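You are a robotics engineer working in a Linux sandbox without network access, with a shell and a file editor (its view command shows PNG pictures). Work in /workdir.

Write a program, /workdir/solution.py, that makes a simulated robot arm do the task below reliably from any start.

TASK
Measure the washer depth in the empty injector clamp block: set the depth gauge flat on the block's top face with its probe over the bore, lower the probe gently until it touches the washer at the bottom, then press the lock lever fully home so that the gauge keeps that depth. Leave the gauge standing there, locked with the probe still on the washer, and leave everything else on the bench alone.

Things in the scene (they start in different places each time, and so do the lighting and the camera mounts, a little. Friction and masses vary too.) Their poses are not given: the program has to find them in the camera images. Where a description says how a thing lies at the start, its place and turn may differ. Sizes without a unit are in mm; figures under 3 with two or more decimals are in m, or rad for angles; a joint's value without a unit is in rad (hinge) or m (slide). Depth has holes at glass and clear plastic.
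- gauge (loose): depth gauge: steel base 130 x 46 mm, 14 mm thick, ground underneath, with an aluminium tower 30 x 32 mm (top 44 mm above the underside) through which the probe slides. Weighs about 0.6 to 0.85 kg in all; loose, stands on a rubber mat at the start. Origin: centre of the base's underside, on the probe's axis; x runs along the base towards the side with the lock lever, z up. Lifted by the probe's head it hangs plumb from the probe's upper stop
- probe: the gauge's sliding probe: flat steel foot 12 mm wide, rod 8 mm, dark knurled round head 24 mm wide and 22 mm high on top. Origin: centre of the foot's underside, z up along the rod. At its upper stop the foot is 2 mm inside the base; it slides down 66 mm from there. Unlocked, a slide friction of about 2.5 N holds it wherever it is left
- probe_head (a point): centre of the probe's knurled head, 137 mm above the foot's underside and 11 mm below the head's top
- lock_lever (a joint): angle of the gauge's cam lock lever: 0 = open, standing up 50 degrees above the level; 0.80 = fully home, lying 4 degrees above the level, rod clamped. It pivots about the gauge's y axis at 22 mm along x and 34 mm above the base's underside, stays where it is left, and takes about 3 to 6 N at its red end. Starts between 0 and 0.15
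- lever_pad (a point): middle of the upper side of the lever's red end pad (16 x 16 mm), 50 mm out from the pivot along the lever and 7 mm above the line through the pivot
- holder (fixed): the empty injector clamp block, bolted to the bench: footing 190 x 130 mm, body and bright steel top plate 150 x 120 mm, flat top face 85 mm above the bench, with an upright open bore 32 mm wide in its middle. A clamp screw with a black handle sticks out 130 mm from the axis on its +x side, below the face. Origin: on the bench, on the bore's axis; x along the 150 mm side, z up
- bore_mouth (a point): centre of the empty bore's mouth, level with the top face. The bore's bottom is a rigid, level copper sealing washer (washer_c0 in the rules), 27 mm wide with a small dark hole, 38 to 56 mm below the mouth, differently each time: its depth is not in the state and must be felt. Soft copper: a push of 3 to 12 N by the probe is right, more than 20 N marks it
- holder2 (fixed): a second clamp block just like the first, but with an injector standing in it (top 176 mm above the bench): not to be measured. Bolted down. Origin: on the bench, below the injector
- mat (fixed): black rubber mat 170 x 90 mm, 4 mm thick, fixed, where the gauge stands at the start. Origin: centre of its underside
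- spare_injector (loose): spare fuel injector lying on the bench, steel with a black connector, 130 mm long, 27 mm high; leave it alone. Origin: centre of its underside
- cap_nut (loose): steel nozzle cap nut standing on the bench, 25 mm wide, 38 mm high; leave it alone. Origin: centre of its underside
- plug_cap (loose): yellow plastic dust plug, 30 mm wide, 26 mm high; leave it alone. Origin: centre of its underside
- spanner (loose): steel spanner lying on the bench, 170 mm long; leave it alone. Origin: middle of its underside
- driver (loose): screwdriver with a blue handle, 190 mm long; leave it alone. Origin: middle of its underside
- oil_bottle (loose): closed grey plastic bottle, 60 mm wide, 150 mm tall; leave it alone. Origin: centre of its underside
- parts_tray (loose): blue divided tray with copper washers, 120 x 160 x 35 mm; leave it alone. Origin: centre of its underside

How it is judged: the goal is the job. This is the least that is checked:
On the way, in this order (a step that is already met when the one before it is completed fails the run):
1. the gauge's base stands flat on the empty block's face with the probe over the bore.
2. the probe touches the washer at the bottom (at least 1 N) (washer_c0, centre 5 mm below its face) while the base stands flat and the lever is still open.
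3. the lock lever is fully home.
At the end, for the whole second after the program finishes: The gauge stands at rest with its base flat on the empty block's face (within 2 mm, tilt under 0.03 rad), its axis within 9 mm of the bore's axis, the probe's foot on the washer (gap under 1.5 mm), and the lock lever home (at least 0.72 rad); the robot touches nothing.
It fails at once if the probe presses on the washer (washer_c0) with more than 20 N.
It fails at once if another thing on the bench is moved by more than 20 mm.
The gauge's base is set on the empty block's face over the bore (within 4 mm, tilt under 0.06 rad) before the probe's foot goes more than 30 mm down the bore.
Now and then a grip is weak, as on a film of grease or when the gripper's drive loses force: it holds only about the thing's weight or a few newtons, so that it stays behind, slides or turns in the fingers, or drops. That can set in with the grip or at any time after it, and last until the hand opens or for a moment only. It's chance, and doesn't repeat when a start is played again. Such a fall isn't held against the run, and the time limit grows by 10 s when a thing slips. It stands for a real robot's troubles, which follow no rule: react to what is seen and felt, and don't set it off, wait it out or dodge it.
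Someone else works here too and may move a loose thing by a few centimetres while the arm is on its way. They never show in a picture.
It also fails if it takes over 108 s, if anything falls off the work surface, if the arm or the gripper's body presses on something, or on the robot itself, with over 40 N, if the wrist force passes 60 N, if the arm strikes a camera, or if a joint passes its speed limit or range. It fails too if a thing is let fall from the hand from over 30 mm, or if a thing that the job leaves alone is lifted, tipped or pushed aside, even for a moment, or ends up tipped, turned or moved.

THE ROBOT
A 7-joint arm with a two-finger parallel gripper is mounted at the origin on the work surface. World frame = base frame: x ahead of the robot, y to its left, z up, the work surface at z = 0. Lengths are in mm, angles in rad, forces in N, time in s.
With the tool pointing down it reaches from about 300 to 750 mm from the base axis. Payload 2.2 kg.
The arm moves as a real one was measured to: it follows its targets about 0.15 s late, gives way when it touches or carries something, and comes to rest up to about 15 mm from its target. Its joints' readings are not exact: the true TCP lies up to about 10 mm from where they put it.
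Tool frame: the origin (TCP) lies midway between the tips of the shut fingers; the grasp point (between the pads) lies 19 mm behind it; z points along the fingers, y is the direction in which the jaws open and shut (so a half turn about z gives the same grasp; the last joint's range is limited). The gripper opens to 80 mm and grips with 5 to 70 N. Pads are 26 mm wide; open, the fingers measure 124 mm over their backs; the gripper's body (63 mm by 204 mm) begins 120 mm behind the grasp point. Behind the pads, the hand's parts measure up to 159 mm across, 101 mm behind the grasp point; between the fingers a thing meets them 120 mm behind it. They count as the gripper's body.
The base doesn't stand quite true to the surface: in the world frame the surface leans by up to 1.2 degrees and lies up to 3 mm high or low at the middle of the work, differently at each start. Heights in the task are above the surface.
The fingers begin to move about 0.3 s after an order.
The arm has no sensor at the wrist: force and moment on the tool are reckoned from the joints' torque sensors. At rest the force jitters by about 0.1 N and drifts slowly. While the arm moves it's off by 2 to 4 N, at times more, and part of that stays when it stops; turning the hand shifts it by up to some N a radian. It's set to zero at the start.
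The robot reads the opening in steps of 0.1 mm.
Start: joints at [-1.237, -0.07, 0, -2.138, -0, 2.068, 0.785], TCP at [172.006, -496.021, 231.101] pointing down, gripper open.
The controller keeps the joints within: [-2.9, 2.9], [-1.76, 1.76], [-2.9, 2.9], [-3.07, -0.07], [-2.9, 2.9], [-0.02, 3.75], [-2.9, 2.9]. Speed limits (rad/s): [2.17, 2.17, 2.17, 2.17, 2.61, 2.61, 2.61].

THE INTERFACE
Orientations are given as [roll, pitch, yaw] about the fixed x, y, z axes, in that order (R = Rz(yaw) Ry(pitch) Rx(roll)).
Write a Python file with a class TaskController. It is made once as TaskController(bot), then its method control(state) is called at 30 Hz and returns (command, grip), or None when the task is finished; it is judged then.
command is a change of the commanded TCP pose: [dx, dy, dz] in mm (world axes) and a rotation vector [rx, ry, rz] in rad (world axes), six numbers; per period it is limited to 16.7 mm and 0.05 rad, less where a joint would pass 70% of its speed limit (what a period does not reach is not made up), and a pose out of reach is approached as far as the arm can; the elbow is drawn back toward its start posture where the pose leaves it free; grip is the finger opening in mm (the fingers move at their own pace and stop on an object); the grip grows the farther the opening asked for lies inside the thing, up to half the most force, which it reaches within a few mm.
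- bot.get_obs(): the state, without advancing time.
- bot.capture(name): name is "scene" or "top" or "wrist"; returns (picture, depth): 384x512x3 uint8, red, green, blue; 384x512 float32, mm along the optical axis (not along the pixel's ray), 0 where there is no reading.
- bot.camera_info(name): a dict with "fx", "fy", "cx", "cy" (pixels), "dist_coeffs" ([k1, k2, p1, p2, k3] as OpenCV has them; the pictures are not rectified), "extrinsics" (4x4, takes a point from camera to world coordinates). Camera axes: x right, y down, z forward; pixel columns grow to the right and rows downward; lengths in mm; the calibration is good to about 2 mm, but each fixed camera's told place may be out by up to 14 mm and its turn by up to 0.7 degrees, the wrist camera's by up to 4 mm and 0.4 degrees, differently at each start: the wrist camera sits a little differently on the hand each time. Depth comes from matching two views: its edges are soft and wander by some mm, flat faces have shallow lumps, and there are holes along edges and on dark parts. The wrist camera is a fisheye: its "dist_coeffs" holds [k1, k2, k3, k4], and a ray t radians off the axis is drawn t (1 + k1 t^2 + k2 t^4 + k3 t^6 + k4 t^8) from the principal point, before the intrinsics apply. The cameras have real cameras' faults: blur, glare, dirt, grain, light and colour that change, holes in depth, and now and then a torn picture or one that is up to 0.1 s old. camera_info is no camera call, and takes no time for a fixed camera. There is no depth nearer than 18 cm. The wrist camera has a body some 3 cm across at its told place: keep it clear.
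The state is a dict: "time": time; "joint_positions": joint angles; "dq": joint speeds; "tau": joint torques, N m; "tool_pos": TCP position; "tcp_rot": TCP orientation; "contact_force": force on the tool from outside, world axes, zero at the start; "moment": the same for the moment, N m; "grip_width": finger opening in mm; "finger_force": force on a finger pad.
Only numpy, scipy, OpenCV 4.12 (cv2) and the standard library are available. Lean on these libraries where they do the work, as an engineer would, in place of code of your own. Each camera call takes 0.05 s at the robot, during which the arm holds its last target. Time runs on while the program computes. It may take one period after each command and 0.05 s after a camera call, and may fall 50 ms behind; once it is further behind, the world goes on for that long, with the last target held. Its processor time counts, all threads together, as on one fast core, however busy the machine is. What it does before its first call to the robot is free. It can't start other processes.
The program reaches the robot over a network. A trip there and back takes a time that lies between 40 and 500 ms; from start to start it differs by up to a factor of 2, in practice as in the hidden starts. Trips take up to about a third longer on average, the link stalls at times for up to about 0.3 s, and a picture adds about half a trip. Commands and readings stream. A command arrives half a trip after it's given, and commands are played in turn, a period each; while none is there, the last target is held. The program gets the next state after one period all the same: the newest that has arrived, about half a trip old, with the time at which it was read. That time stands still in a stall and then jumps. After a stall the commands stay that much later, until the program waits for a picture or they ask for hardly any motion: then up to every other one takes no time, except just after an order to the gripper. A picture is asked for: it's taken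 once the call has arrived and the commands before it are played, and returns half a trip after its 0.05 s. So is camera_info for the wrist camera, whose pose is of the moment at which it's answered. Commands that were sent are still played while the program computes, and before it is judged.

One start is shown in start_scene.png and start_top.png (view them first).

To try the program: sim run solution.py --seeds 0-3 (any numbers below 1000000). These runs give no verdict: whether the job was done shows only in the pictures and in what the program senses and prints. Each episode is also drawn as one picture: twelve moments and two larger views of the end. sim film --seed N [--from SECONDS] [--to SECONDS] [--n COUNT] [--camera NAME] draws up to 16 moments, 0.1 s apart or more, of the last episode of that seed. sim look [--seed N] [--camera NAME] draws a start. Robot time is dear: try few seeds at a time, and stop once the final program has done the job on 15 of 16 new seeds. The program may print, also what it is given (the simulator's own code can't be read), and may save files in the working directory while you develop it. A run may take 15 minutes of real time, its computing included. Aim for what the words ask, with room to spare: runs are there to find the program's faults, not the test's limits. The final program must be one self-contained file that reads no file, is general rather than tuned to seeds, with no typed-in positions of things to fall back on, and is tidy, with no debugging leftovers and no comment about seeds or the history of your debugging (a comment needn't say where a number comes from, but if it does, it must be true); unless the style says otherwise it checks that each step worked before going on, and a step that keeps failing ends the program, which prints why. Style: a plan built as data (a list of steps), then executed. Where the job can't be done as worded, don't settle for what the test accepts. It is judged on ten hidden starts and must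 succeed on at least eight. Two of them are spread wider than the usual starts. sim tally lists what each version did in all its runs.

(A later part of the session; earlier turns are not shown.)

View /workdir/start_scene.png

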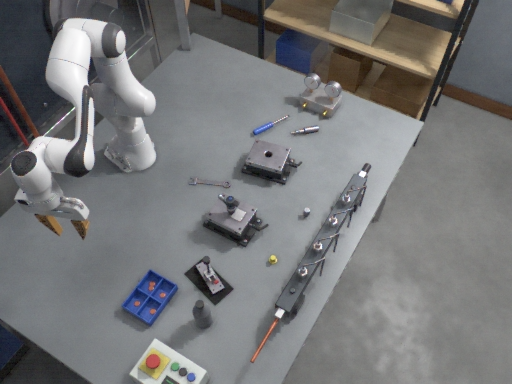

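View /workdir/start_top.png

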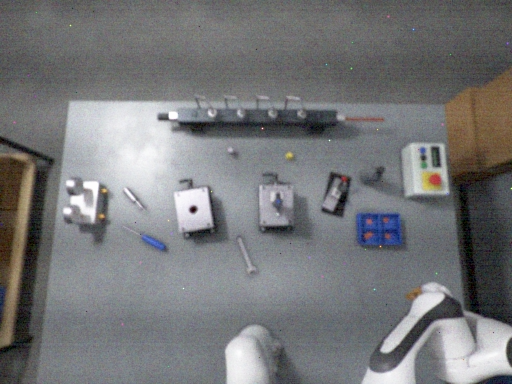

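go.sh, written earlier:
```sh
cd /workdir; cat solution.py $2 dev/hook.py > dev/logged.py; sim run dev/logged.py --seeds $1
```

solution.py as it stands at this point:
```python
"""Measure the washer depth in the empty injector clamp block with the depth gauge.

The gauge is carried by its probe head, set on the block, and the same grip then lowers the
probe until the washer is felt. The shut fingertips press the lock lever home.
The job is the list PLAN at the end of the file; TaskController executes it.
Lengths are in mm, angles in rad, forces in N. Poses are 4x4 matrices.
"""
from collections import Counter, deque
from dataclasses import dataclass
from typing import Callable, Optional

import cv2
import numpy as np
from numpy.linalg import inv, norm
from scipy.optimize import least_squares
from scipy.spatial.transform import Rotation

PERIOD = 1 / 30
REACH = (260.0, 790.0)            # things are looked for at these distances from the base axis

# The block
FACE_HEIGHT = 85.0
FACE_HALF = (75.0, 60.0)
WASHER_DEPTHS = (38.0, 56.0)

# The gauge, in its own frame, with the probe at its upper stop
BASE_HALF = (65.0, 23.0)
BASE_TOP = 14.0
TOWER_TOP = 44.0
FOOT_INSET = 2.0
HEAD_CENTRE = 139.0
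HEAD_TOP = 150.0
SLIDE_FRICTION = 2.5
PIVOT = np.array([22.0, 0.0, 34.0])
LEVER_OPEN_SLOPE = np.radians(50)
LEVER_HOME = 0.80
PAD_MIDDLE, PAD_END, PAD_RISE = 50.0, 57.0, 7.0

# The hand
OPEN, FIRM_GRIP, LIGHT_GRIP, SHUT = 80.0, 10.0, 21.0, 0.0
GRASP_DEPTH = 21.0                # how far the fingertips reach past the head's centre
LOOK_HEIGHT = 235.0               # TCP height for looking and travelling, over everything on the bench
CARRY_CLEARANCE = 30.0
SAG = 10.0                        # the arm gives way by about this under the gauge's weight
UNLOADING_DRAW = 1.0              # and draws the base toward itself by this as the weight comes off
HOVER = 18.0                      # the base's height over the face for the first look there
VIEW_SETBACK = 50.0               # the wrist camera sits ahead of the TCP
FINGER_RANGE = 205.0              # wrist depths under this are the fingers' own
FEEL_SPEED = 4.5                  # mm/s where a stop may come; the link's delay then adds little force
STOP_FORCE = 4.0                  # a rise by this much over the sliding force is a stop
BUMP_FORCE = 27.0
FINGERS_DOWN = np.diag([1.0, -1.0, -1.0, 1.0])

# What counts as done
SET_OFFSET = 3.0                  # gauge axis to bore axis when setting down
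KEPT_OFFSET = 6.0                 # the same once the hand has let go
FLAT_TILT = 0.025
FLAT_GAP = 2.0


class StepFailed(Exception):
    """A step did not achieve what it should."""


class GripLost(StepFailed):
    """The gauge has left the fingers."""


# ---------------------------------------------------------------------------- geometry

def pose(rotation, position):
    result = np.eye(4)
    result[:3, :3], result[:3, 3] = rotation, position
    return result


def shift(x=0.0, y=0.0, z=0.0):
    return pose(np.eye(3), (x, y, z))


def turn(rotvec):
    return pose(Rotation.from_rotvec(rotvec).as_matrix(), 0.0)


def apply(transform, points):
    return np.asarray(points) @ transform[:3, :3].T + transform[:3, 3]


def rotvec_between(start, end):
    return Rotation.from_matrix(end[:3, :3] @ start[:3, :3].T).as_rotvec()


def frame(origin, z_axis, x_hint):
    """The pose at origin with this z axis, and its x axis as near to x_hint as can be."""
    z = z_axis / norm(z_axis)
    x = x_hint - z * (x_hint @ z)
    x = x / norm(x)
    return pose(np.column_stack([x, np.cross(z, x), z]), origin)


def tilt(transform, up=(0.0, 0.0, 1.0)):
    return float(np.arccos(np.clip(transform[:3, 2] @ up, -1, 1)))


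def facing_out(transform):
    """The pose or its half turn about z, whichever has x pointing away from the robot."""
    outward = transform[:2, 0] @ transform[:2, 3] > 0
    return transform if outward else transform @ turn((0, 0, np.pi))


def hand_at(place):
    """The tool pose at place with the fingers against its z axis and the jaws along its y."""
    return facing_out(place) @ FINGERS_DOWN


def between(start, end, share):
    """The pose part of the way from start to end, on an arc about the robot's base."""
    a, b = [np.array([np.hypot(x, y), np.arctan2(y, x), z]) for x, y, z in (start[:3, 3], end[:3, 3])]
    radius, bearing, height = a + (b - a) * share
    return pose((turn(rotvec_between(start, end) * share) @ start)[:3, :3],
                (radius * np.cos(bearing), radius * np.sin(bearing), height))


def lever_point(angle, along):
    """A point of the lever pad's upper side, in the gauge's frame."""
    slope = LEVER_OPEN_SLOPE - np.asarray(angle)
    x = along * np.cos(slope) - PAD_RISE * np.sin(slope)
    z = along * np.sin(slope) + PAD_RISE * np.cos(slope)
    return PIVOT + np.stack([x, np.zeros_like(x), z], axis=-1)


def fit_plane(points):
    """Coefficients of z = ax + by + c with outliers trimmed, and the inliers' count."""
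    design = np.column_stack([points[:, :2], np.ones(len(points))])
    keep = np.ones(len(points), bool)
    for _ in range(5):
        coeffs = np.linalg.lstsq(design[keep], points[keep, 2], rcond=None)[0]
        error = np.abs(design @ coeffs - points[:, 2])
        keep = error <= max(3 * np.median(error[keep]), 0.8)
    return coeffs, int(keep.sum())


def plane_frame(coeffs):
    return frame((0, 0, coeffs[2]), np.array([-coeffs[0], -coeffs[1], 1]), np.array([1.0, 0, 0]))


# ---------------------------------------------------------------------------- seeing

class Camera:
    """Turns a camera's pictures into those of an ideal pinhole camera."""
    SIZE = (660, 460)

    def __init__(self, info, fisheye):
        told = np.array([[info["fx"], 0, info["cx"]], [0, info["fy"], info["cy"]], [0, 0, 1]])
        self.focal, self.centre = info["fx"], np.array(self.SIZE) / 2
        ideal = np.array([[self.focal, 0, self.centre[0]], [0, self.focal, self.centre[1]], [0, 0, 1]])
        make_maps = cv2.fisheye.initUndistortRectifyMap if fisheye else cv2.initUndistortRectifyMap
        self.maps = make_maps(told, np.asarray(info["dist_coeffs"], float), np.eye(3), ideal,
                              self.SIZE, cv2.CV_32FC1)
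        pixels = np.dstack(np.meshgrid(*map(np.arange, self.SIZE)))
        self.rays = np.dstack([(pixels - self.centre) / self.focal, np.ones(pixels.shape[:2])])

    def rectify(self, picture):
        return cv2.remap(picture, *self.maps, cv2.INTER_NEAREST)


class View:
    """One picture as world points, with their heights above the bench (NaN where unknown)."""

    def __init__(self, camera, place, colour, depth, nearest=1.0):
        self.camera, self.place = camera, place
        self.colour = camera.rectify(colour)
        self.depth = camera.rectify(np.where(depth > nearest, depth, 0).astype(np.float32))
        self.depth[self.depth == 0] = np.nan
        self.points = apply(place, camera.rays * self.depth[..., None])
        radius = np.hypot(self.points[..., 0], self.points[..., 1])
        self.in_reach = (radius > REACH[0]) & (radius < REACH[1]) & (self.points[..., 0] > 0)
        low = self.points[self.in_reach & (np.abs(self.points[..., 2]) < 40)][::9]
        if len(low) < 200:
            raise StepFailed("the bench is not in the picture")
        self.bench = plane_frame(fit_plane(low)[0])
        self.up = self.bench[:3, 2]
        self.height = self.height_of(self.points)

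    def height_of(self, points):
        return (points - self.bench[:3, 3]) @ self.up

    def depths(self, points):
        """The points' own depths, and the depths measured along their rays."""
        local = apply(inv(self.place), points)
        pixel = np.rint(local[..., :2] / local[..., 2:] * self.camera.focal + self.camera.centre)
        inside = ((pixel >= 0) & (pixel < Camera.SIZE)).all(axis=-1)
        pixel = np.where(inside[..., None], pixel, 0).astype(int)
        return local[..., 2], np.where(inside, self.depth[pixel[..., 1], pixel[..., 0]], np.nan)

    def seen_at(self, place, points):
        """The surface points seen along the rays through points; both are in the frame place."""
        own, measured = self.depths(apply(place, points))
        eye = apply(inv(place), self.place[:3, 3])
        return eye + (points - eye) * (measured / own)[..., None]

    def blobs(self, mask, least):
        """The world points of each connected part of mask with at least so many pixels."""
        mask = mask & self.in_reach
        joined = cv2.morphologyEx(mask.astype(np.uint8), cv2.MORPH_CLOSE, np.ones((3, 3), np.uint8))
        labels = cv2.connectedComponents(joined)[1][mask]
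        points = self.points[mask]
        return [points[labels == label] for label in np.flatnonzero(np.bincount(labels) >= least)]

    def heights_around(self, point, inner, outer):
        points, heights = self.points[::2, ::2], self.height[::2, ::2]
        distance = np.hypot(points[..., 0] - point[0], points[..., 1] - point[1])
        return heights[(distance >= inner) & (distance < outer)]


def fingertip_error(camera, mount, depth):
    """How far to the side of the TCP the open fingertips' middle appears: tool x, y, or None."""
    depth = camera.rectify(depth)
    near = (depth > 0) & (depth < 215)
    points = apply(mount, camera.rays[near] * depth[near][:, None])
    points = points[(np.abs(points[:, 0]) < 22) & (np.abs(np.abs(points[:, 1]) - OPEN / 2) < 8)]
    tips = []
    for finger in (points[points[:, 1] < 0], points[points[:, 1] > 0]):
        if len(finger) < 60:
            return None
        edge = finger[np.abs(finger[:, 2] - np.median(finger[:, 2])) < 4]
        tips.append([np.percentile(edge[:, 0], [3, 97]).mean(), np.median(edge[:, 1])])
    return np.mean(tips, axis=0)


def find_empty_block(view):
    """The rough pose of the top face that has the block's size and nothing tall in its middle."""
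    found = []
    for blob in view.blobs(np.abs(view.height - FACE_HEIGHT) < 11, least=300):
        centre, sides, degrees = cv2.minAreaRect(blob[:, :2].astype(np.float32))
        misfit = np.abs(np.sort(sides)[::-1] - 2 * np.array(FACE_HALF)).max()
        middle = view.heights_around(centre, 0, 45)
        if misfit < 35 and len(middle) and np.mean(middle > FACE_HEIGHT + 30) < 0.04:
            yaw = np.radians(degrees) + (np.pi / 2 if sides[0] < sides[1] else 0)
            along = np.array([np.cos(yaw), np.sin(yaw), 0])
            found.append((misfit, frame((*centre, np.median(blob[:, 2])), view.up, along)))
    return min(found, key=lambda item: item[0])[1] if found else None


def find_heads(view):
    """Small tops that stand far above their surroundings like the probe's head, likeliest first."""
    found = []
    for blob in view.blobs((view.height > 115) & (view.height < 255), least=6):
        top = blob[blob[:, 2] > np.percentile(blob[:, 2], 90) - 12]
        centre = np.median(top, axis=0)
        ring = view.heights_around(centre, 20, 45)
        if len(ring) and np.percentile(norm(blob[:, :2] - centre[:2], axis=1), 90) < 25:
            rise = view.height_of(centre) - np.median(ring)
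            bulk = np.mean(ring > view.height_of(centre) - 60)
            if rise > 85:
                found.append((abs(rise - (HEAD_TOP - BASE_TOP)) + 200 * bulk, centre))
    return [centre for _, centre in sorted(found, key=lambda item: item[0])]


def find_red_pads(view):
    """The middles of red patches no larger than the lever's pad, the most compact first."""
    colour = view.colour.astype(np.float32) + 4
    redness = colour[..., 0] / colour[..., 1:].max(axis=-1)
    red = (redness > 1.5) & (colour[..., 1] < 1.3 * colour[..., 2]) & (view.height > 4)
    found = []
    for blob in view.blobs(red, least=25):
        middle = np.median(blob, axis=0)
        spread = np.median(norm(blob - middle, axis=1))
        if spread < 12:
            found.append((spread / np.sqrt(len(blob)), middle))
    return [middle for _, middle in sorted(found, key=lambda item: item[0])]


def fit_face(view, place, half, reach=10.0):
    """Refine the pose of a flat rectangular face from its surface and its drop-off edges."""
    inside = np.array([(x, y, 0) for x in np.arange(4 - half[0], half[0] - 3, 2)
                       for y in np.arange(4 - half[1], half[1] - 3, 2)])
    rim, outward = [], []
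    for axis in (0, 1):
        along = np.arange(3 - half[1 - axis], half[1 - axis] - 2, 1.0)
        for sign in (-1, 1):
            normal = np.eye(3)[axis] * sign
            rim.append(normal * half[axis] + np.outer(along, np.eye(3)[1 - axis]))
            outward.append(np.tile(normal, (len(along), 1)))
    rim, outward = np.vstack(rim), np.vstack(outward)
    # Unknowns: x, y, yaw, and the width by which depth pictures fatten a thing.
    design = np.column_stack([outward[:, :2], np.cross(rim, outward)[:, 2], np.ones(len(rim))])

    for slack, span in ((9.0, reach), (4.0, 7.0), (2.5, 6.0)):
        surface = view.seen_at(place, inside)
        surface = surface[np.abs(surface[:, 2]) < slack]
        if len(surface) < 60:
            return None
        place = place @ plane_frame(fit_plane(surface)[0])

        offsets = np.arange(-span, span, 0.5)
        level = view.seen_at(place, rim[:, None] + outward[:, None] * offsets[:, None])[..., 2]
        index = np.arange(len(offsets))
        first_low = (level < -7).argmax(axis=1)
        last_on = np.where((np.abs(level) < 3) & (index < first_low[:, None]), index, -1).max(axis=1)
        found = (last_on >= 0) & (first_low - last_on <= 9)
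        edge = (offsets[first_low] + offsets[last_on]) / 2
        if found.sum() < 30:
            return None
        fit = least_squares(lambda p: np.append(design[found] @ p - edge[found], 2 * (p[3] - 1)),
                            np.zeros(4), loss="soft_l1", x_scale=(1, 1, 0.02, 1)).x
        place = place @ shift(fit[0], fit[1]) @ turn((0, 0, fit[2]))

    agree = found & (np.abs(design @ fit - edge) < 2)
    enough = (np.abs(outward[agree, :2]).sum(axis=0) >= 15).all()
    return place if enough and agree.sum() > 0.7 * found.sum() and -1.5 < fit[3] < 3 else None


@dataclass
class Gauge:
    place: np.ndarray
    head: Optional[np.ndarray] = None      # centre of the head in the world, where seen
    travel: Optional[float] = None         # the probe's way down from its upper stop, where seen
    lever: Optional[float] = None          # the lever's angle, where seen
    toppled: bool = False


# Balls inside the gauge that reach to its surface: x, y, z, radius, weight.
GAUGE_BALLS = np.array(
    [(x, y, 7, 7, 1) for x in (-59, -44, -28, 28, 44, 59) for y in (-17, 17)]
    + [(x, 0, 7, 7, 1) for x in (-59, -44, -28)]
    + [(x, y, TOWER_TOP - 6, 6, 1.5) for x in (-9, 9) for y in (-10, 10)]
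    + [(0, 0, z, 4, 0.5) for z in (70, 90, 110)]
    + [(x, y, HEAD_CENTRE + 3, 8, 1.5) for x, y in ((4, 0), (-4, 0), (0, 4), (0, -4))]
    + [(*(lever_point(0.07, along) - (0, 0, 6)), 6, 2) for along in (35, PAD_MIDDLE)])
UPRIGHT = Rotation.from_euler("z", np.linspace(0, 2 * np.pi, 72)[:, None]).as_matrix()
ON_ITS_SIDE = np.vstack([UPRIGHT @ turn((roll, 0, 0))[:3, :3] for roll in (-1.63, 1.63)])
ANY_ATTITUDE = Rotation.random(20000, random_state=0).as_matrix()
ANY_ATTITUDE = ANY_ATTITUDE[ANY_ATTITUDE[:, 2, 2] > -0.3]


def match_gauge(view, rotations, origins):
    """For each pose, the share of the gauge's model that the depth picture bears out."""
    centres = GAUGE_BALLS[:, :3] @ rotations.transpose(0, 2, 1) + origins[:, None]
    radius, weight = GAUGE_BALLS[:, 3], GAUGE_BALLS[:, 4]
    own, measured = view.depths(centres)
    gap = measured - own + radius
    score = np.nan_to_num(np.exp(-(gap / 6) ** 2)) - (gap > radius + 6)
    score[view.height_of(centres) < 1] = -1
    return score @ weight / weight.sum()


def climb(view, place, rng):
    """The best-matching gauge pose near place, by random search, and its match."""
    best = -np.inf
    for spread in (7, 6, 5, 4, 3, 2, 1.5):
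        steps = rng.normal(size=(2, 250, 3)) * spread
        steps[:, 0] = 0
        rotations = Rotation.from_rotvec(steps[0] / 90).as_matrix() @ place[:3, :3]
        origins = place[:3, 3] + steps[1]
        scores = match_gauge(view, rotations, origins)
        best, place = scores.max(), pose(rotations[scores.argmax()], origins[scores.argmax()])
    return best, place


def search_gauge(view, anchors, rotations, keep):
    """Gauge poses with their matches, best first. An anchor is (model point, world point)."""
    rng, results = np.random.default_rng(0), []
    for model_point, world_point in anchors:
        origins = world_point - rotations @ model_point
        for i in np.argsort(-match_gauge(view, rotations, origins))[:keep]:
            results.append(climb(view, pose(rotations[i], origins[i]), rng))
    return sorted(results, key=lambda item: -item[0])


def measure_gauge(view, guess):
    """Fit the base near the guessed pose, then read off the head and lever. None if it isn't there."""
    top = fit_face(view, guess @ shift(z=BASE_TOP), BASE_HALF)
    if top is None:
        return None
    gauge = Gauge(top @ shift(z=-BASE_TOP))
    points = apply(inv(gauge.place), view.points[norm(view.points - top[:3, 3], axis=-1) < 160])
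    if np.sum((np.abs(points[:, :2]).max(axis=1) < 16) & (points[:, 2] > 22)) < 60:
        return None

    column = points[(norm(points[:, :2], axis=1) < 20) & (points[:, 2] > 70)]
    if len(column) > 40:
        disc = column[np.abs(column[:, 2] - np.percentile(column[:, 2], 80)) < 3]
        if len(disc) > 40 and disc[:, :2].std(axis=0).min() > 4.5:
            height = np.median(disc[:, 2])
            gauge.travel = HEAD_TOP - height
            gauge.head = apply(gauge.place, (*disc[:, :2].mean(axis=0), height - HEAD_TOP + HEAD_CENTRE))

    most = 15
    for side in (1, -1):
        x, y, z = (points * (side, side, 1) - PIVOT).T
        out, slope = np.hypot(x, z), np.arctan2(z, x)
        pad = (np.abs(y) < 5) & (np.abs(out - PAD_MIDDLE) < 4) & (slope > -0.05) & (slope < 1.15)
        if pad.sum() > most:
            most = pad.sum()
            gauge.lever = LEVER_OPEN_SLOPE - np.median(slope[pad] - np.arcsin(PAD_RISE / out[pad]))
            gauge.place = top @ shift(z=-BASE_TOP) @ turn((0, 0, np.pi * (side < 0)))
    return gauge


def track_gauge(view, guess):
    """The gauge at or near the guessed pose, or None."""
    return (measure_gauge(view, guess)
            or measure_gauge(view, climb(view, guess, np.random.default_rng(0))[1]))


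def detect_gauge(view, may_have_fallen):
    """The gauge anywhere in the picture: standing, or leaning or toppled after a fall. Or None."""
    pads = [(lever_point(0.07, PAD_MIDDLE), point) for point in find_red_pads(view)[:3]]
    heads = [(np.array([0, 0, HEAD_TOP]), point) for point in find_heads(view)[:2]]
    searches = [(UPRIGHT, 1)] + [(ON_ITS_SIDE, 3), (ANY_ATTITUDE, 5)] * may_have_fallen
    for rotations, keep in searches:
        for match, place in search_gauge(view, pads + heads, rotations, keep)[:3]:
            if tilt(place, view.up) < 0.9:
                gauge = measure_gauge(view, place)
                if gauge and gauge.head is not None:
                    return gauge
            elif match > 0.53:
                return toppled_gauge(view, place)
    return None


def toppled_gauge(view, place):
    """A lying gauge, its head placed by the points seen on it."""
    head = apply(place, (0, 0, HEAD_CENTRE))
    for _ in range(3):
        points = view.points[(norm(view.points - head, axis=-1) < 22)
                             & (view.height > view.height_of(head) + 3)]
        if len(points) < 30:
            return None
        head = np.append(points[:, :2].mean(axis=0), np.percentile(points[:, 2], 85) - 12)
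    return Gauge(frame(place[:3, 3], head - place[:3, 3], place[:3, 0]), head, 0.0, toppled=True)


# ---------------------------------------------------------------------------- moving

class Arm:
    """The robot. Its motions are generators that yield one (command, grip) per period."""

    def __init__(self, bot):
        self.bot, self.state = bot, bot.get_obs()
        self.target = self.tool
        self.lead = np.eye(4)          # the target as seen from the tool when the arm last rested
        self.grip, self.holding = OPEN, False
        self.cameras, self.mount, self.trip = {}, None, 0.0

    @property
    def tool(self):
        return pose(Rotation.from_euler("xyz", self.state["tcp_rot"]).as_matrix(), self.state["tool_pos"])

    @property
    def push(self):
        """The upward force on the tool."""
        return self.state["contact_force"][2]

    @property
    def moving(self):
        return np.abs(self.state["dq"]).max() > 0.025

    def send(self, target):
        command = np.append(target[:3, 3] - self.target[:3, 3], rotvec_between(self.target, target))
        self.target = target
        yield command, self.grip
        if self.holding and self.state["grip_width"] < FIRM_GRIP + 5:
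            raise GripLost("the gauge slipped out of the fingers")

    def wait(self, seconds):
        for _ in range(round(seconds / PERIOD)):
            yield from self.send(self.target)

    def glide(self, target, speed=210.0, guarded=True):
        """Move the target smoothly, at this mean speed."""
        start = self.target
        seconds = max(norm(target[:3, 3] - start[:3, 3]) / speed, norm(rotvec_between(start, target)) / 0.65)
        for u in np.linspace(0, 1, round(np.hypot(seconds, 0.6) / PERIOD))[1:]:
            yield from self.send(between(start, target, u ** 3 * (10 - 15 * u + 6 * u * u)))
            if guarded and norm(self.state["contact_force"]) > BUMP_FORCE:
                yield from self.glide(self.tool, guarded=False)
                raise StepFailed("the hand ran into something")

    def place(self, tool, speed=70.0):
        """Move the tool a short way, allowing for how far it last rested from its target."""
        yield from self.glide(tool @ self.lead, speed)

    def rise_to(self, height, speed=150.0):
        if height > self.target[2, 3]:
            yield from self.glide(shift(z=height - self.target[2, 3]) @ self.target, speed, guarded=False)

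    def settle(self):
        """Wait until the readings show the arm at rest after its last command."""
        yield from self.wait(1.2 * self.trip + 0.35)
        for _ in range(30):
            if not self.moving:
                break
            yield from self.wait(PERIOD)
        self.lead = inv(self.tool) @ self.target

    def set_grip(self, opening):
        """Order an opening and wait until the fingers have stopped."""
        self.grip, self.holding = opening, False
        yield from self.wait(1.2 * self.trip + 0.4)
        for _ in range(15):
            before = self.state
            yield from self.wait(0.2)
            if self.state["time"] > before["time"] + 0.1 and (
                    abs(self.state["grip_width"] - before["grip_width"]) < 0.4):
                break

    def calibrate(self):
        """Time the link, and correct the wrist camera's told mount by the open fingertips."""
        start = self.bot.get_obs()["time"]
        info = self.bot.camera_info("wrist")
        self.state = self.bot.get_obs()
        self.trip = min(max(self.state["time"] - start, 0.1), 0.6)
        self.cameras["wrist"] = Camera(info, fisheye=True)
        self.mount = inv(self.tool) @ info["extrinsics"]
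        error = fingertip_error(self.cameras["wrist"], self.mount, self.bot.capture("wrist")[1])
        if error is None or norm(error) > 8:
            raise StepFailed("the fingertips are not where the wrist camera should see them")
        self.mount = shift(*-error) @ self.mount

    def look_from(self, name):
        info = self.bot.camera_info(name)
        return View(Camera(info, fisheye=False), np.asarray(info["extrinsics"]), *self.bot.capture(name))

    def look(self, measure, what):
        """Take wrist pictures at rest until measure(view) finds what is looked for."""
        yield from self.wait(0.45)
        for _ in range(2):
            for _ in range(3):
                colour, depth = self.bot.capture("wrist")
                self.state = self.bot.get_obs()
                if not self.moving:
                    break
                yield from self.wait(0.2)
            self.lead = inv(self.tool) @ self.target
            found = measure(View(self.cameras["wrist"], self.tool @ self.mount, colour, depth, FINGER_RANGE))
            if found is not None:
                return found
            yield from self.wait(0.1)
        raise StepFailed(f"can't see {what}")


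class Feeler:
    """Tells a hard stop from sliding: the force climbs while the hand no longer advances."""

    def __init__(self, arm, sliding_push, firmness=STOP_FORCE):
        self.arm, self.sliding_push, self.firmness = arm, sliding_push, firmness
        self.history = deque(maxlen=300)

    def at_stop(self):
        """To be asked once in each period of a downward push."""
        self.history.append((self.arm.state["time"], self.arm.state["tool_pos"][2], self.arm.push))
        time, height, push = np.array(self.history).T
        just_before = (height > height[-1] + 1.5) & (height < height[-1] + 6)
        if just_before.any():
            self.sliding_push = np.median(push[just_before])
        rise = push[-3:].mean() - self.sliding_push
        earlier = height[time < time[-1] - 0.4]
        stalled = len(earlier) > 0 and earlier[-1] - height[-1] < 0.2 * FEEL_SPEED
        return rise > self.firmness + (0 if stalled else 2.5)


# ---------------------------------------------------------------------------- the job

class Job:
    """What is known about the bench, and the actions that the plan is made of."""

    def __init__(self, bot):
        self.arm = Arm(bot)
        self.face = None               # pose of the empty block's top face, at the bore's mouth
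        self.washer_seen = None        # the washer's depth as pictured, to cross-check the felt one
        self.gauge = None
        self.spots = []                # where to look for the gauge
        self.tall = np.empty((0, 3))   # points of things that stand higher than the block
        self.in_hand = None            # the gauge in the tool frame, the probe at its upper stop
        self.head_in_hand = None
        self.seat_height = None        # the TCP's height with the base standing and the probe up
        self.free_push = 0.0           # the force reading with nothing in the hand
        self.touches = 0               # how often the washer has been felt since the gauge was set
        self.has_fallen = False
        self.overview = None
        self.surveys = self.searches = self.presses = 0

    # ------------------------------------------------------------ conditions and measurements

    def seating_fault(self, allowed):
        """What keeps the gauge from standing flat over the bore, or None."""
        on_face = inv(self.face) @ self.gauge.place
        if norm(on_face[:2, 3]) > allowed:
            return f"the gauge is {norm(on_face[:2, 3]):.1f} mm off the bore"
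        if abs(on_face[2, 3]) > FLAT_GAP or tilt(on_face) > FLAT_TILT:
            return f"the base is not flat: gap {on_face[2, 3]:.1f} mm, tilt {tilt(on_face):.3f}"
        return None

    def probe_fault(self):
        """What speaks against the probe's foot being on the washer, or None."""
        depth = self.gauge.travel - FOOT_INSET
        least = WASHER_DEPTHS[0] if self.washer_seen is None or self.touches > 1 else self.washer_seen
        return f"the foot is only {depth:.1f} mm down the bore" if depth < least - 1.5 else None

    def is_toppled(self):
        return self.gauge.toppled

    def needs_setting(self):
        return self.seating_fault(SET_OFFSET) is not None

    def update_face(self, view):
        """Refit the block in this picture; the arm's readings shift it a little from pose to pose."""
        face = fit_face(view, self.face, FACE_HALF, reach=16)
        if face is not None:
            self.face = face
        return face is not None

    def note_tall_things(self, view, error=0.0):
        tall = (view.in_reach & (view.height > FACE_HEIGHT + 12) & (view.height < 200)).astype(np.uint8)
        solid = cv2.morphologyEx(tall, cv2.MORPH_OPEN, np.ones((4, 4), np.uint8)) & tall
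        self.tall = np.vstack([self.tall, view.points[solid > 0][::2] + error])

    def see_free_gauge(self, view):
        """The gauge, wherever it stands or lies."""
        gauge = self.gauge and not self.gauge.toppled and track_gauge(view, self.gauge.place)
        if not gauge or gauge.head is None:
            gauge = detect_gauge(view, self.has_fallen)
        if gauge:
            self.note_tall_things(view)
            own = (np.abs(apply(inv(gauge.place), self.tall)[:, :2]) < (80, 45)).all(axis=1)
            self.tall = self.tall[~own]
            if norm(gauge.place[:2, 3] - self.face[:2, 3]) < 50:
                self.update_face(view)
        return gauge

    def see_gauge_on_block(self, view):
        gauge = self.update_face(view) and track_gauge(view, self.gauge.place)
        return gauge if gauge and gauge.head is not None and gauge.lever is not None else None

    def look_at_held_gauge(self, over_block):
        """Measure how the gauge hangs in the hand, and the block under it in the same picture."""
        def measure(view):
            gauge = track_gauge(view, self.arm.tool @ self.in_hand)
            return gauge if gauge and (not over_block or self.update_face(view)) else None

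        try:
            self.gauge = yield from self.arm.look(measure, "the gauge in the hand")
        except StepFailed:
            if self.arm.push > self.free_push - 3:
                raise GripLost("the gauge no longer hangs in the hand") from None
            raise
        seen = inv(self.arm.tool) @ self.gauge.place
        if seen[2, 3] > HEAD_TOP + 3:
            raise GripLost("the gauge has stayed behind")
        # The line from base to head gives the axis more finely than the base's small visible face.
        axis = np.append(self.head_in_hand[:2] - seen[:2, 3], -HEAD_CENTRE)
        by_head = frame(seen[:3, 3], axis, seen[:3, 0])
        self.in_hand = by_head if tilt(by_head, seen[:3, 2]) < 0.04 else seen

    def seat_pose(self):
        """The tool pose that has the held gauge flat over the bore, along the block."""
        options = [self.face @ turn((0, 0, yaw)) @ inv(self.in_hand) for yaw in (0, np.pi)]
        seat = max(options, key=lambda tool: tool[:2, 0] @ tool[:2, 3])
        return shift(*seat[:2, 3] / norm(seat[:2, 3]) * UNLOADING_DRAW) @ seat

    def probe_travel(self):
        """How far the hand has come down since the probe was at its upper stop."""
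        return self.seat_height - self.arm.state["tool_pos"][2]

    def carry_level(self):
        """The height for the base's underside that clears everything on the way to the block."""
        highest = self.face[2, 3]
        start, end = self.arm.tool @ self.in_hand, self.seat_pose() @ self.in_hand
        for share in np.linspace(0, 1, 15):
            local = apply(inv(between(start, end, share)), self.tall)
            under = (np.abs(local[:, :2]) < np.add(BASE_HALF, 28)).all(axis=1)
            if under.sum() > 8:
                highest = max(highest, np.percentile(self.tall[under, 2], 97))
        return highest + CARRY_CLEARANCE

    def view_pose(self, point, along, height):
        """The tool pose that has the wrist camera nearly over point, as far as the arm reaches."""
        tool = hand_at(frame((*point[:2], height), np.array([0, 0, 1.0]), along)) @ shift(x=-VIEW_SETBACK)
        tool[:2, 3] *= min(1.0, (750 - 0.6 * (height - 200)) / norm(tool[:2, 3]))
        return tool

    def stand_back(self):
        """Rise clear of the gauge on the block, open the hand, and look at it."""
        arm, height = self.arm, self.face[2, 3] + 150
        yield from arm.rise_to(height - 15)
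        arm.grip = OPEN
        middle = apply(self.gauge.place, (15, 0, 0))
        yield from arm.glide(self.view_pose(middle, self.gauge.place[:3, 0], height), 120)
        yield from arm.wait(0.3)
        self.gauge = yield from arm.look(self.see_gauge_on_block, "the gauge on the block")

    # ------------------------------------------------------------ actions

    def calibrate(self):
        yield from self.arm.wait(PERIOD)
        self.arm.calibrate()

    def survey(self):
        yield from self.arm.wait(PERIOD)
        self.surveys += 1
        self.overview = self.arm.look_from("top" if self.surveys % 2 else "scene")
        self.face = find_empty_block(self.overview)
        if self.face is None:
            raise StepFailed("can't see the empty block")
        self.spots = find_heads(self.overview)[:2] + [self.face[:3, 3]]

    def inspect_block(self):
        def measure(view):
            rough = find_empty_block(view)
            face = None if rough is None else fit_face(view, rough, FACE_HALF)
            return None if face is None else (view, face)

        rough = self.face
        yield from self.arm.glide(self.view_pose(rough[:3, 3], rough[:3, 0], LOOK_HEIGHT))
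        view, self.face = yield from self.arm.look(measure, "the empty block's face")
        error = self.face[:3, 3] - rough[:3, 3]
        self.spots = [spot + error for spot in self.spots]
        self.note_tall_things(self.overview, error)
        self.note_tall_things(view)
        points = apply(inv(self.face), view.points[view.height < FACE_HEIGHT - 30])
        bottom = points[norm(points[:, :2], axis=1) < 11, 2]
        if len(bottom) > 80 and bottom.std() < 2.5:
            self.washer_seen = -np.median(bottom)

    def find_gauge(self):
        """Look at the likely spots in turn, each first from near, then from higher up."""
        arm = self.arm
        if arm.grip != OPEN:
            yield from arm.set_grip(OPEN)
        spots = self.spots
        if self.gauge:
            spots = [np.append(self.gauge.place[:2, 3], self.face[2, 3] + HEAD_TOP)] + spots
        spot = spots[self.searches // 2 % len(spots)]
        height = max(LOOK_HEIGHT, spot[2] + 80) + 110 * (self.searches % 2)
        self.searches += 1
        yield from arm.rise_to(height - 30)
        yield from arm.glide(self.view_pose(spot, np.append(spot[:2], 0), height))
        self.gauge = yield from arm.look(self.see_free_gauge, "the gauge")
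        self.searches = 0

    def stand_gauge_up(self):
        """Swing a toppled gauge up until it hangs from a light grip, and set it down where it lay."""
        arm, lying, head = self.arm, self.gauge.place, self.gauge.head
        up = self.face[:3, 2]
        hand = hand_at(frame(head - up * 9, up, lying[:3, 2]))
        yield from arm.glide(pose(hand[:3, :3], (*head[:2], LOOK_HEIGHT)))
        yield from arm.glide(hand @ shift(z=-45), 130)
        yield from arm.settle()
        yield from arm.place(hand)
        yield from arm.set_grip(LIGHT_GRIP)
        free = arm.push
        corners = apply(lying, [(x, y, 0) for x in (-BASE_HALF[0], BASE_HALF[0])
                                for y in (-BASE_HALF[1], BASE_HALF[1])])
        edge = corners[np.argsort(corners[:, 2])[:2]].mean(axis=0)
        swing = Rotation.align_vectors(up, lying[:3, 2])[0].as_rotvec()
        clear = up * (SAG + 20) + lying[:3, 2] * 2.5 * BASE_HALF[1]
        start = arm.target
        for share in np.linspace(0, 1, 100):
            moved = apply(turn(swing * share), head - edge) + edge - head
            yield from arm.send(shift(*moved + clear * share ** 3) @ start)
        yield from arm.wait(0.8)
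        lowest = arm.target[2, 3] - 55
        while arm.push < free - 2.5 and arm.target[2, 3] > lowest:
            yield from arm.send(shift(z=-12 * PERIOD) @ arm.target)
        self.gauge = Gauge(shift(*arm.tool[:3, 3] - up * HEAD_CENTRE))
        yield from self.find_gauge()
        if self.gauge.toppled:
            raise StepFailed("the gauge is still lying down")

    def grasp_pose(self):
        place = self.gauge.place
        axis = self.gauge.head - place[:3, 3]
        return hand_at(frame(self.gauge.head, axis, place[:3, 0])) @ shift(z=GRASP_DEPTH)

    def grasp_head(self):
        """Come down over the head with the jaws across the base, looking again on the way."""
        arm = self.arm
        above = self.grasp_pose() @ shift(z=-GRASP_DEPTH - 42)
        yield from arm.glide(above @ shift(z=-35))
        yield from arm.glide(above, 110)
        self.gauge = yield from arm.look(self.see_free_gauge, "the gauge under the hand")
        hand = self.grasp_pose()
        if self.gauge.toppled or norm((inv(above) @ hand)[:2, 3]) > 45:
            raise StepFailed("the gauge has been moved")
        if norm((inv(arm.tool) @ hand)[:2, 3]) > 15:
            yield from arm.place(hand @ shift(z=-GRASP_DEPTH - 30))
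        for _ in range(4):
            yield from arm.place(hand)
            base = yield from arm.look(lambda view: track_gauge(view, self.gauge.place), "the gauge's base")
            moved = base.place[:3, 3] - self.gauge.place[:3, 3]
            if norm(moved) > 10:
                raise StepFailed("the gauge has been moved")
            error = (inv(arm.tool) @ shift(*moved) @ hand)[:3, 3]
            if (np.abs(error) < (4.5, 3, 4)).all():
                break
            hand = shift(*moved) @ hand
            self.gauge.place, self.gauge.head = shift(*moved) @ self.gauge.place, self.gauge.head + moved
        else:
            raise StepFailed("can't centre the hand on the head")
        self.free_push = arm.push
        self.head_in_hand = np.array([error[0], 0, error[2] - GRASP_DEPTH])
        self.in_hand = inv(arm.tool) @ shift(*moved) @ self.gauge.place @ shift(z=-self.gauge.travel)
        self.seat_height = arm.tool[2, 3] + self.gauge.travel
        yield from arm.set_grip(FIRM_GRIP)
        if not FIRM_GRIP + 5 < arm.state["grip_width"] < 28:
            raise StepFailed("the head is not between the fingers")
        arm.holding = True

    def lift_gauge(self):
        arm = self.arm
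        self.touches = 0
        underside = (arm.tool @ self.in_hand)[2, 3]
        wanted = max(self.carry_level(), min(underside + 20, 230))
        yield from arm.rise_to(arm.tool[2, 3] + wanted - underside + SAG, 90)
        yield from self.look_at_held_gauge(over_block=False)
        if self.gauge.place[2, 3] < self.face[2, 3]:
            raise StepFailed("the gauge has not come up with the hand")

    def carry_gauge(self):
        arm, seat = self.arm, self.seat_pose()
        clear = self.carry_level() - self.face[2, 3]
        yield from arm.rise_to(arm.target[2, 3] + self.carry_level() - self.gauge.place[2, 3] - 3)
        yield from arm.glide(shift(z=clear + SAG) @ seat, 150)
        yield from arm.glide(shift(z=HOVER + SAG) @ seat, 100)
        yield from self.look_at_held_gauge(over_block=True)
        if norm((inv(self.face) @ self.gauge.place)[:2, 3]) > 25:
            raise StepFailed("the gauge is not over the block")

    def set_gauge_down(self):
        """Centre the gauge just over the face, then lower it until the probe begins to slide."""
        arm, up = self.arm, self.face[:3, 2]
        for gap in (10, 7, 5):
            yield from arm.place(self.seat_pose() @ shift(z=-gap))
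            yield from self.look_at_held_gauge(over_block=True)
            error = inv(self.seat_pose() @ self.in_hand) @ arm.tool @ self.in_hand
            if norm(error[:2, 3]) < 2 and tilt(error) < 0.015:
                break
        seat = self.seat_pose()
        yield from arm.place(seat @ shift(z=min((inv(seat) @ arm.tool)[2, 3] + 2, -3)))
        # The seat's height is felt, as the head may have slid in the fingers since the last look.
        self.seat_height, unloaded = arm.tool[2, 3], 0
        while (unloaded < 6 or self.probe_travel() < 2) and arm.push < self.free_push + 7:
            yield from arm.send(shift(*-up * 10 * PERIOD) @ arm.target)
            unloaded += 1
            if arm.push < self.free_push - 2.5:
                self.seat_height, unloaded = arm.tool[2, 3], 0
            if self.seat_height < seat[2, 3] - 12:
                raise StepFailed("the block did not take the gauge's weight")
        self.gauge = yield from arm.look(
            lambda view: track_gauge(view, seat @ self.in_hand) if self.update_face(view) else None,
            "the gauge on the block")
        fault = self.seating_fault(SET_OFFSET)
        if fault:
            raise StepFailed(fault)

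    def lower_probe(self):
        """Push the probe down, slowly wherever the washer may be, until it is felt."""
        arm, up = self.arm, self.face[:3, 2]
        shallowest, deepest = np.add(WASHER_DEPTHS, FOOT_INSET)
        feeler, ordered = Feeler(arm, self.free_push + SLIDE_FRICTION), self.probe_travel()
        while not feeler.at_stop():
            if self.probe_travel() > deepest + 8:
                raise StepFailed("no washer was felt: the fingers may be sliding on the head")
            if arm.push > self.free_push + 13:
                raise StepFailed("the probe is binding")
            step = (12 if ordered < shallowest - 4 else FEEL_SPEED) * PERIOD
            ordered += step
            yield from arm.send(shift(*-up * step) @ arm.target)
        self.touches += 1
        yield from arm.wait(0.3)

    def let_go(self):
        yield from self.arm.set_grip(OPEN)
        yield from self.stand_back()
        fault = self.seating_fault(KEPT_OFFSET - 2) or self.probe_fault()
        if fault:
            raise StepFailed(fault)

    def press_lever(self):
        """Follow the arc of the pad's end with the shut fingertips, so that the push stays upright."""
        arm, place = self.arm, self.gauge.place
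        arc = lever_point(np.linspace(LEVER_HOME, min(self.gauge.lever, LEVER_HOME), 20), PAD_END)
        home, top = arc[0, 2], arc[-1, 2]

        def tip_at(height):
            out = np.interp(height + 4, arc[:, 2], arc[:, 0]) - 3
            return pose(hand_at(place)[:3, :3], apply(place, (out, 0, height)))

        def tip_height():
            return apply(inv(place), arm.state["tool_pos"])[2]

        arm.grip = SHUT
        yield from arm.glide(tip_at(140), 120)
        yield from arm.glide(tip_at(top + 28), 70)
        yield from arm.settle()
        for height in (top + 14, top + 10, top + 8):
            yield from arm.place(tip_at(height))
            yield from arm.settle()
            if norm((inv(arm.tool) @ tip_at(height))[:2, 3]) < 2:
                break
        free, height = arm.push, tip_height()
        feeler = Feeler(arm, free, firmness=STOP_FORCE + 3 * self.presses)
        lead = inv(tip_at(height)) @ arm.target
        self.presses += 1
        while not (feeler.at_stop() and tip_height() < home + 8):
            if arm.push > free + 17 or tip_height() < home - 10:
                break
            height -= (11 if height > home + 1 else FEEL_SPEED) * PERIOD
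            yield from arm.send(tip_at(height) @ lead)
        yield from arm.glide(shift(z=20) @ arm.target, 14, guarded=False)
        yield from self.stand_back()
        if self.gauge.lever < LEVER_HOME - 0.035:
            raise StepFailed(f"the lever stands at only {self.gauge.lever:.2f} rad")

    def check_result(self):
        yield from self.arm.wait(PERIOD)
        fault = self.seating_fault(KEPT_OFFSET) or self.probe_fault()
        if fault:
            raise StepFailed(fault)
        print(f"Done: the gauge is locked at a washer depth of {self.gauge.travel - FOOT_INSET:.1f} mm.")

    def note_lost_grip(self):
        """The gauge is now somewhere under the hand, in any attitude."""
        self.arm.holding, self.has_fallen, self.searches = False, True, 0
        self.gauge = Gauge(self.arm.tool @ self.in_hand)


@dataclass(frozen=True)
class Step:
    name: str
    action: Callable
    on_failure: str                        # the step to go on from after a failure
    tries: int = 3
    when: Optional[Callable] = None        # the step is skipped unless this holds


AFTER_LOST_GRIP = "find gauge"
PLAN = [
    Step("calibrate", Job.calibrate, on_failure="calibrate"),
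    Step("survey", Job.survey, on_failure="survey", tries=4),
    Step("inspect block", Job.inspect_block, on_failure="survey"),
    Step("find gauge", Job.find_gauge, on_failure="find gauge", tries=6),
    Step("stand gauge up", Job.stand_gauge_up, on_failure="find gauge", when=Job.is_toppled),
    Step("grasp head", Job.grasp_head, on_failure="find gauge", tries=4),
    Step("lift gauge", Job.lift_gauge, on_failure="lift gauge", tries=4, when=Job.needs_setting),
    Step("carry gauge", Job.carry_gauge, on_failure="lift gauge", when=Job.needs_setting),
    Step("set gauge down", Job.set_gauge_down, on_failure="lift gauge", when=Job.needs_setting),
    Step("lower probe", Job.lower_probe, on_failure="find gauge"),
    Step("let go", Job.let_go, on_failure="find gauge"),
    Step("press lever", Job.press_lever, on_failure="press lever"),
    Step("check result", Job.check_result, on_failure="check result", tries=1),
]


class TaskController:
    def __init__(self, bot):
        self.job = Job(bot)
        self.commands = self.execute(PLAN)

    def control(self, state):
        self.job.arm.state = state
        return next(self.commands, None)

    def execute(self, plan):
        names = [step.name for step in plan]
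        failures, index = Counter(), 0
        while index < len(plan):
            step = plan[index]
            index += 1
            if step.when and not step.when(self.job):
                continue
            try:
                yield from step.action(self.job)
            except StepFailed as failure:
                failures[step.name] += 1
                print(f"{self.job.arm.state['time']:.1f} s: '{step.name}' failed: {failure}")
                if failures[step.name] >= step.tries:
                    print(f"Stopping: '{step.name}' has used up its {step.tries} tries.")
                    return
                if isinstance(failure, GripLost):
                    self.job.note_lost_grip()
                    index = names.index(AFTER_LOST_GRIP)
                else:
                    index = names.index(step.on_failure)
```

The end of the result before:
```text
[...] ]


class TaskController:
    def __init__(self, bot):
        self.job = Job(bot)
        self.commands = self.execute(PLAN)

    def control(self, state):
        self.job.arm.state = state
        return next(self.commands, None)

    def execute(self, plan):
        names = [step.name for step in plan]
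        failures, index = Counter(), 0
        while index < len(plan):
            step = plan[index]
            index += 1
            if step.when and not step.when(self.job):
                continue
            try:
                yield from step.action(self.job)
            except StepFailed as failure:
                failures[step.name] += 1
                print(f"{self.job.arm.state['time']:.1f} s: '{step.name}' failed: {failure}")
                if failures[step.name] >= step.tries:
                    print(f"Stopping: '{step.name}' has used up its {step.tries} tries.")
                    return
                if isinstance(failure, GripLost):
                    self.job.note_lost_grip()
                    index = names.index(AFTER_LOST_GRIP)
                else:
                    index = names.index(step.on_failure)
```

```bash
cd /workdir; python3 - <<'EOF'
s=open('solution.py').read()
def rep(a,b):
    global s
    assert s.count(a)==1,a
    s=s.replace(a,b)
def cut(a,b,new):
    global s
    i=s.index(a); j=s.index(b,i); s=s[:i]+new+s[j:]
cut("    return pose((turn(rotvec_between(start, end) * share)","def lever_point",'''    first, last = turn((0, 0, bearing - a[1])) @ start, turn((0, 0, bearing - b[1])) @ end
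    return pose((turn(rotvec_between(first, last) * share) @ first)[:3, :3],
                (radius * np.cos(bearing), radius * np.sin(bearing), height))


''')
rep("self.cameras, self.mount, self.trip = {}, None, 0.0","self.camera, self.mount = None, None   # the wrist camera, and its pose in the tool frame\n        self.trip = 0.0                # the link's time there and back")
s=s.replace('self.cameras["wrist"]','self.camera')
cut("        for _ in range(4):\n            yield from arm.place(hand)","        self.seat_height = arm.tool[2, 3] + self.gauge.travel",'''        drift = np.eye(4)              # how the gauge seems to shift as the arm comes down
        for _ in range(4):
            yield from arm.place(drift @ hand)
            base = yield from arm.look(lambda view: track_gauge(view, self.gauge.place), "the gauge's base")
            drift = shift(*base.place[:3, 3] - self.gauge.place[:3, 3])
            if norm(drift[:3, 3]) > 10:
                raise StepFailed("the gauge has been moved")
            error = (inv(arm.tool) @ drift @ hand)[:3, 3]
            if (np.abs(error) < GRASP_TOLERANCE).all():
                break
        else:
            raise StepFailed("can't centre the hand on the head")
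        self.free_push = arm.push
        self.head_in_hand = np.array([error[0], 0.0])
        self.in_hand = inv(arm.tool) @ drift @ self.gauge.place @ shift(z=-self.gauge.travel)
''')
rep("self.head_in_hand[:2] - seen","self.head_in_hand - seen")
rep("        self.head_in_hand = None\n","        self.head_in_hand = None       # the head's tool x and y; the shut jaws centre it in y\n")
rep("LOOK_HEIGHT = 235.0 ","GRASP_TOLERANCE = (4.5, 3.0, 4.0)  # along the tool's axes\nLOOK_HEIGHT = 235.0 ")
rep("KEPT_OFFSET = 6.0                 # the same once the hand has let go","RELEASED_OFFSET = 4.0             # once the hand has let go\nLOCKED_OFFSET = 6.0               # once the lever is home")
rep("KEPT_OFFSET - 2","RELEASED_OFFSET"); rep("(KEPT_OFFSET)","(LOCKED_OFFSET)")
rep("FLAT_GAP = 2.0\n","FLAT_GAP = 2.0\nLOCKED_ANGLE = 0.765\n"); rep("< LEVER_HOME - 0.035","< LOCKED_ANGLE")
rep('''        print(f"Done: the gauge is locked at a washer depth of {self.gauge.travel - FOOT_INSET:.1f} mm.")''','''        on_face = inv(self.face) @ self.gauge.place
        print(f"Done: washer depth {self.gauge.travel - FOOT_INSET:.1f} mm, lever {self.gauge.lever:.2f} rad, "
              f"{norm(on_face[:2, 3]):.1f} mm off the bore's axis, tilt {tilt(on_face):.3f} rad.")''')
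rep('''    """Coefficients of z = ax + by + c with outliers trimmed, and the inliers' count."""''','''    """A frame on the roughly level plane through the points, outliers trimmed."""''')
cut("    return coeffs, int(keep.sum())","    return frame((0, 0, coeffs[2])","")
s=s.replace("plane_frame(fit_plane(low)[0])","fit_plane(low)").replace("plane_frame(fit_plane(surface)[0])","fit_plane(surface)")
rep('''    def lift_gauge(self):
''','''    def lift_gauge(self):
        """Lift straight up to the carrying height and see that the gauge has come along."""
''')
rep('''    def carry_gauge(self):
        arm, seat = self.arm, self.seat_pose()
        clear = self.carry_level() - self.face[2, 3]
        yield from arm.rise_to(arm.target[2, 3] + self.carry_level() - self.gauge.place[2, 3] - 3)
        yield from arm.glide(shift(z=clear + SAG) @ seat, 150)''','''    def carry_gauge(self):
        """Carry the gauge over to hover above the bore."""
        arm, seat, level = self.arm, self.seat_pose(), self.carry_level()
        yield from arm.rise_to(arm.target[2, 3] + level - self.gauge.place[2, 3] - 3)
        yield from arm.glide(shift(z=level - self.face[2, 3] + SAG) @ seat, 150)''')
rep('''    def survey(self):
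''','''    def survey(self):
        """Find the empty block and the gauge roughly, with the fixed cameras in turn."""
''')
rep('''    def inspect_block(self):
''','''    def inspect_block(self):
        """Measure the block's face from near, and correct the survey by it."""
''')
rep('''    def let_go(self):
''','''    def let_go(self):
        """Open the hand and see that the gauge stands by itself with the probe down."""
''')
rep("            out = np.interp(height + 4,","            # The target runs some 4 mm below the pad while it pushes.\n            out = np.interp(height + 4,")
open('solution.py','w').write(s)
EOF
cat > dev/d4.py <<'EOF'

# ---- fault injection: weak grip on the first lift and on the first probe push
_D={'lift':0,'probe':0}
def _weak(key,act,width):
    def f(j):
        _D[key]+=1
        if _D[key]==1: j.arm.grip=width
        yield from act(j)
    return f
PLAN=[Step(s.name,_weak('lift',s.action,23.2),s.on_failure,s.tries,s.when) if s.name=='lift gauge' else Step(s.name,_weak('probe',s.action,23.4),s.on_failure,s.tries,s.when) if s.name=='lower probe' else s for s in PLAN]
EOF
cat > dev/d5.py <<'EOF'

# ---- fault injection: leave the gauge on the mat's edge, with the program believing it is where it was
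_D={'n':0}
def _l(j):
    _D['n']+=1
    if _D['n']>1:
        yield from Job.lift_gauge(j); return
    a=j.arm; t=a.target
    yield from a.glide(shift(z=22)@t,40); yield from a.glide(shift(z=22)@t@shift(y=52),60); yield from a.glide(shift(z=0)@t@shift(y=52),20)
    raise StepFailed('injected')
PLAN=[Step(s.name,_l,'find gauge',s.tries,s.when) if s.name=='lift gauge' else s for s in PLAN]
EOF
sh dev/go.sh 14 dev/d4.py & sleep 3; sh dev/go.sh 15 dev/d5.py; wait
cat > dev/t6.py <<'EOF'
import pickle,glob,sys,numpy as np
sys.path.insert(0,'.')
from solution import *
for f in sorted(glob.glob('data/r_*')):
    log,caps,info,mount=pickle.load(open(f,'rb')); cam=Camera(info['wrist'],True); c=caps[0]
    d=cam.rectify(c[2]); near=(d>0)&(d<215); p=apply(mount,cam.rays[near]*d[near][:,None]); p=p[(abs(p[:,0])<22)&(abs(abs(p[:,1])-40)<8)]
    o=c[3]; m0=inv(pose(Rotation.from_euler('xyz',o['tcp_rot']).as_matrix(),o['tool_pos']))@info['wrist']['extrinsics']
    print((p[:,1]<0).sum(),(p[:,1]>0).sum(),(m0-mount)[:2,3].round(1),end=' | ')
EOF
python3 dev/t6.py
```

```text
seed 15: ran (79.73 s, 0.68 s of it while the program computed)
  peaks (forces smoothed over 0.04 s; joint_speed as a share of its limit): {'wrist_N': 9.99, 'joint_speed': 0.47}
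  printed:
      0.2 calibrate [1] trip 0.20
      0.7 survey [1] 
      8.2 inspect block [3] face [583.46 339.28  96.07] washer 39.99647582377117
     13.0 find gauge [3] rel [-134.29  510.61  -78.9 ] tilt [  2.13 -24.38] yaw -2.448 trav 0.6 lev 0.05
     19.7 grasp head [2] inhand [  1.39  -2.11 119.93] [-4.54 11.37] z 7
     22.7 lift gauge [0] inhand [  1.39  -2.11 119.93] [-4.54 11.37] z 7
    22.7 s: 'lift gauge' failed: injected
     27.9 find gauge [1] rel [-166.3   551.61  -78.67] tilt [-42.46  45.4 ] yaw -2.455 trav 1.0 lev 0.05
     34.5 grasp head [2] inhand [  1.17  -1.35 119.87] [-6.55 -2.15] z 4
     37.9 lift gauge [1] inhand [ -0.09  -0.91 119.15] [9.67 6.55] z 206
     43.8 carry gauge [1] rel [ 1.29  3.41 16.17] tilt [ -9.72 -27.55] yaw -3.128 trav None lev 0.05
     50.6 set gauge down [3] rel [ 1.17 -0.3   0.1 ] tilt [ -3.97 -10.08] yaw 3.133 trav None lev 0.06
     57.1 lower probe [0] travel 42.4 peak-slide 6.2 peak-free 8.1
     61.3 let go [1] rel [ 1.96 -0.01  0.14] tilt [1.56 1.32] yaw 3.140 trav 42.7 lev 0.06
     78.0 press lever [1] rel [ 2.23 -0.13  0.08] tilt [-0.79  2.36] yaw -3.132 trav 42.7 lev 0.81
    Done: washer depth 40.7 mm, lever 0.81 rad, 2.2 mm off the bore's axis, tilt 0.002 rad.
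     78.2 check result [0] 
    /workdir/data/r_30709.pkl
seed 15 drawn, picture: /workdir/pics/film_23_15.png
1 run
seed 14: ran (89.06 s, 0.99 s of it while the program computed)
  peaks (forces smoothed over 0.04 s; joint_speed as a share of its limit): {'wrist_N': 8.9, 'joint_speed': 0.38}
  printed:
      0.2 calibrate [1] trip 0.19
      0.7 survey [1] 
      4.4 inspect block [1] face [ 640.08 -276.2    93.44] washer 41.5404021160533
      9.2 find gauge [3] rel [-106.03  492.7   -69.06] tilt [-13.42 -24.54] yaw -0.004 trav 0.5 lev -0.01
     15.8 grasp head [3] inhand [ -1.18  -1.13 119.29] [-8.06  4.29] z 6
     19.8 lift gauge [2] inhand [ -1.18  -1.13 119.29] [-8.06  4.29] z 6
    19.8 s: 'lift gauge' failed: the gauge no longer hangs in the hand
     23.1 find gauge [1] rel [-103.4   493.14  -69.63] tilt [-19.84 -37.56] yaw -0.006 trav 0.6 lev 0.02
     29.3 grasp head [2] inhand [ -1.16  -0.42 119.37] [-4.34 -0.19] z 7
     32.7 lift gauge [1] inhand [ -1.98  -0.52 118.26] [5.68 3.71] z 211
     38.3 carry gauge [1] rel [-1.07  1.86 17.89] tilt [ 15.41 -24.03] yaw 0.003 trav None lev -0.0
     43.7 set gauge down [2] rel [-0.42  0.2   0.18] tilt [ 1.5  -9.11] yaw 0.010 trav None lev 0.01
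     53.8 lower probe [0] travel 66.1 peak-slide 1.6 peak-free 3.1
    53.8 s: 'lower probe' failed: no washer was felt: the fingers may be sliding on the head
     58.5 find gauge [1] rel [-1.81 -0.24 -0.05] tilt [-3.26  7.83] yaw 0.011 trav 43.6 lev 0.0
     64.9 grasp head [2] inhand [  0.1   -1.08 119.97] [-2.37 -3.21] z 93
     67.4 lower probe [0] travel 44.2 peak-slide 6.3 peak-free 7.8
     71.6 let go [1] rel [-1.38 -1.39  0.05] tilt [ 2.93 -4.86] yaw 0.010 trav 43.9 lev 0.0
     87.4 press lever [1] rel [-2.8  -1.12  0.11] tilt [-0.09 -8.  ] yaw -0.004 trav 43.9 lev 0.81
    Done: washer depth 41.9 mm, lever 0.81 rad, 3.0 mm off the bore's axis, tilt 0.008 rad.
     87.5 check result [0] 
    /workdir/data/r_30650.pkl
seed 14 drawn, picture: /workdir/pics/film_22_14.png
1 run
204 251 [-0.7  1.5] | 242 263 [-0.2 -0.5] | 208 251 [0.8 2.1] | 249 249 [-1.6 -0.9] | 358 330 [-1.6 -2.3] | 290 340 [-2.2  1.8] | 242 263 [-0.2 -0.5] | 358 330 [-1.6 -2.3] | 358 330 [-1.6 -2.3] | 184 214 [ 0.3 -0.1] | 236 285 [-0.6  2.5] | 220 287 [-1.6  1.5] | 221 201 [-0.8 -3. ] | 225 245 [1.  0.6] | 277 307 [-2.7  1.1] | 308 322 [0.9 0.5] | 265 305 [3.2 1.2] |
```

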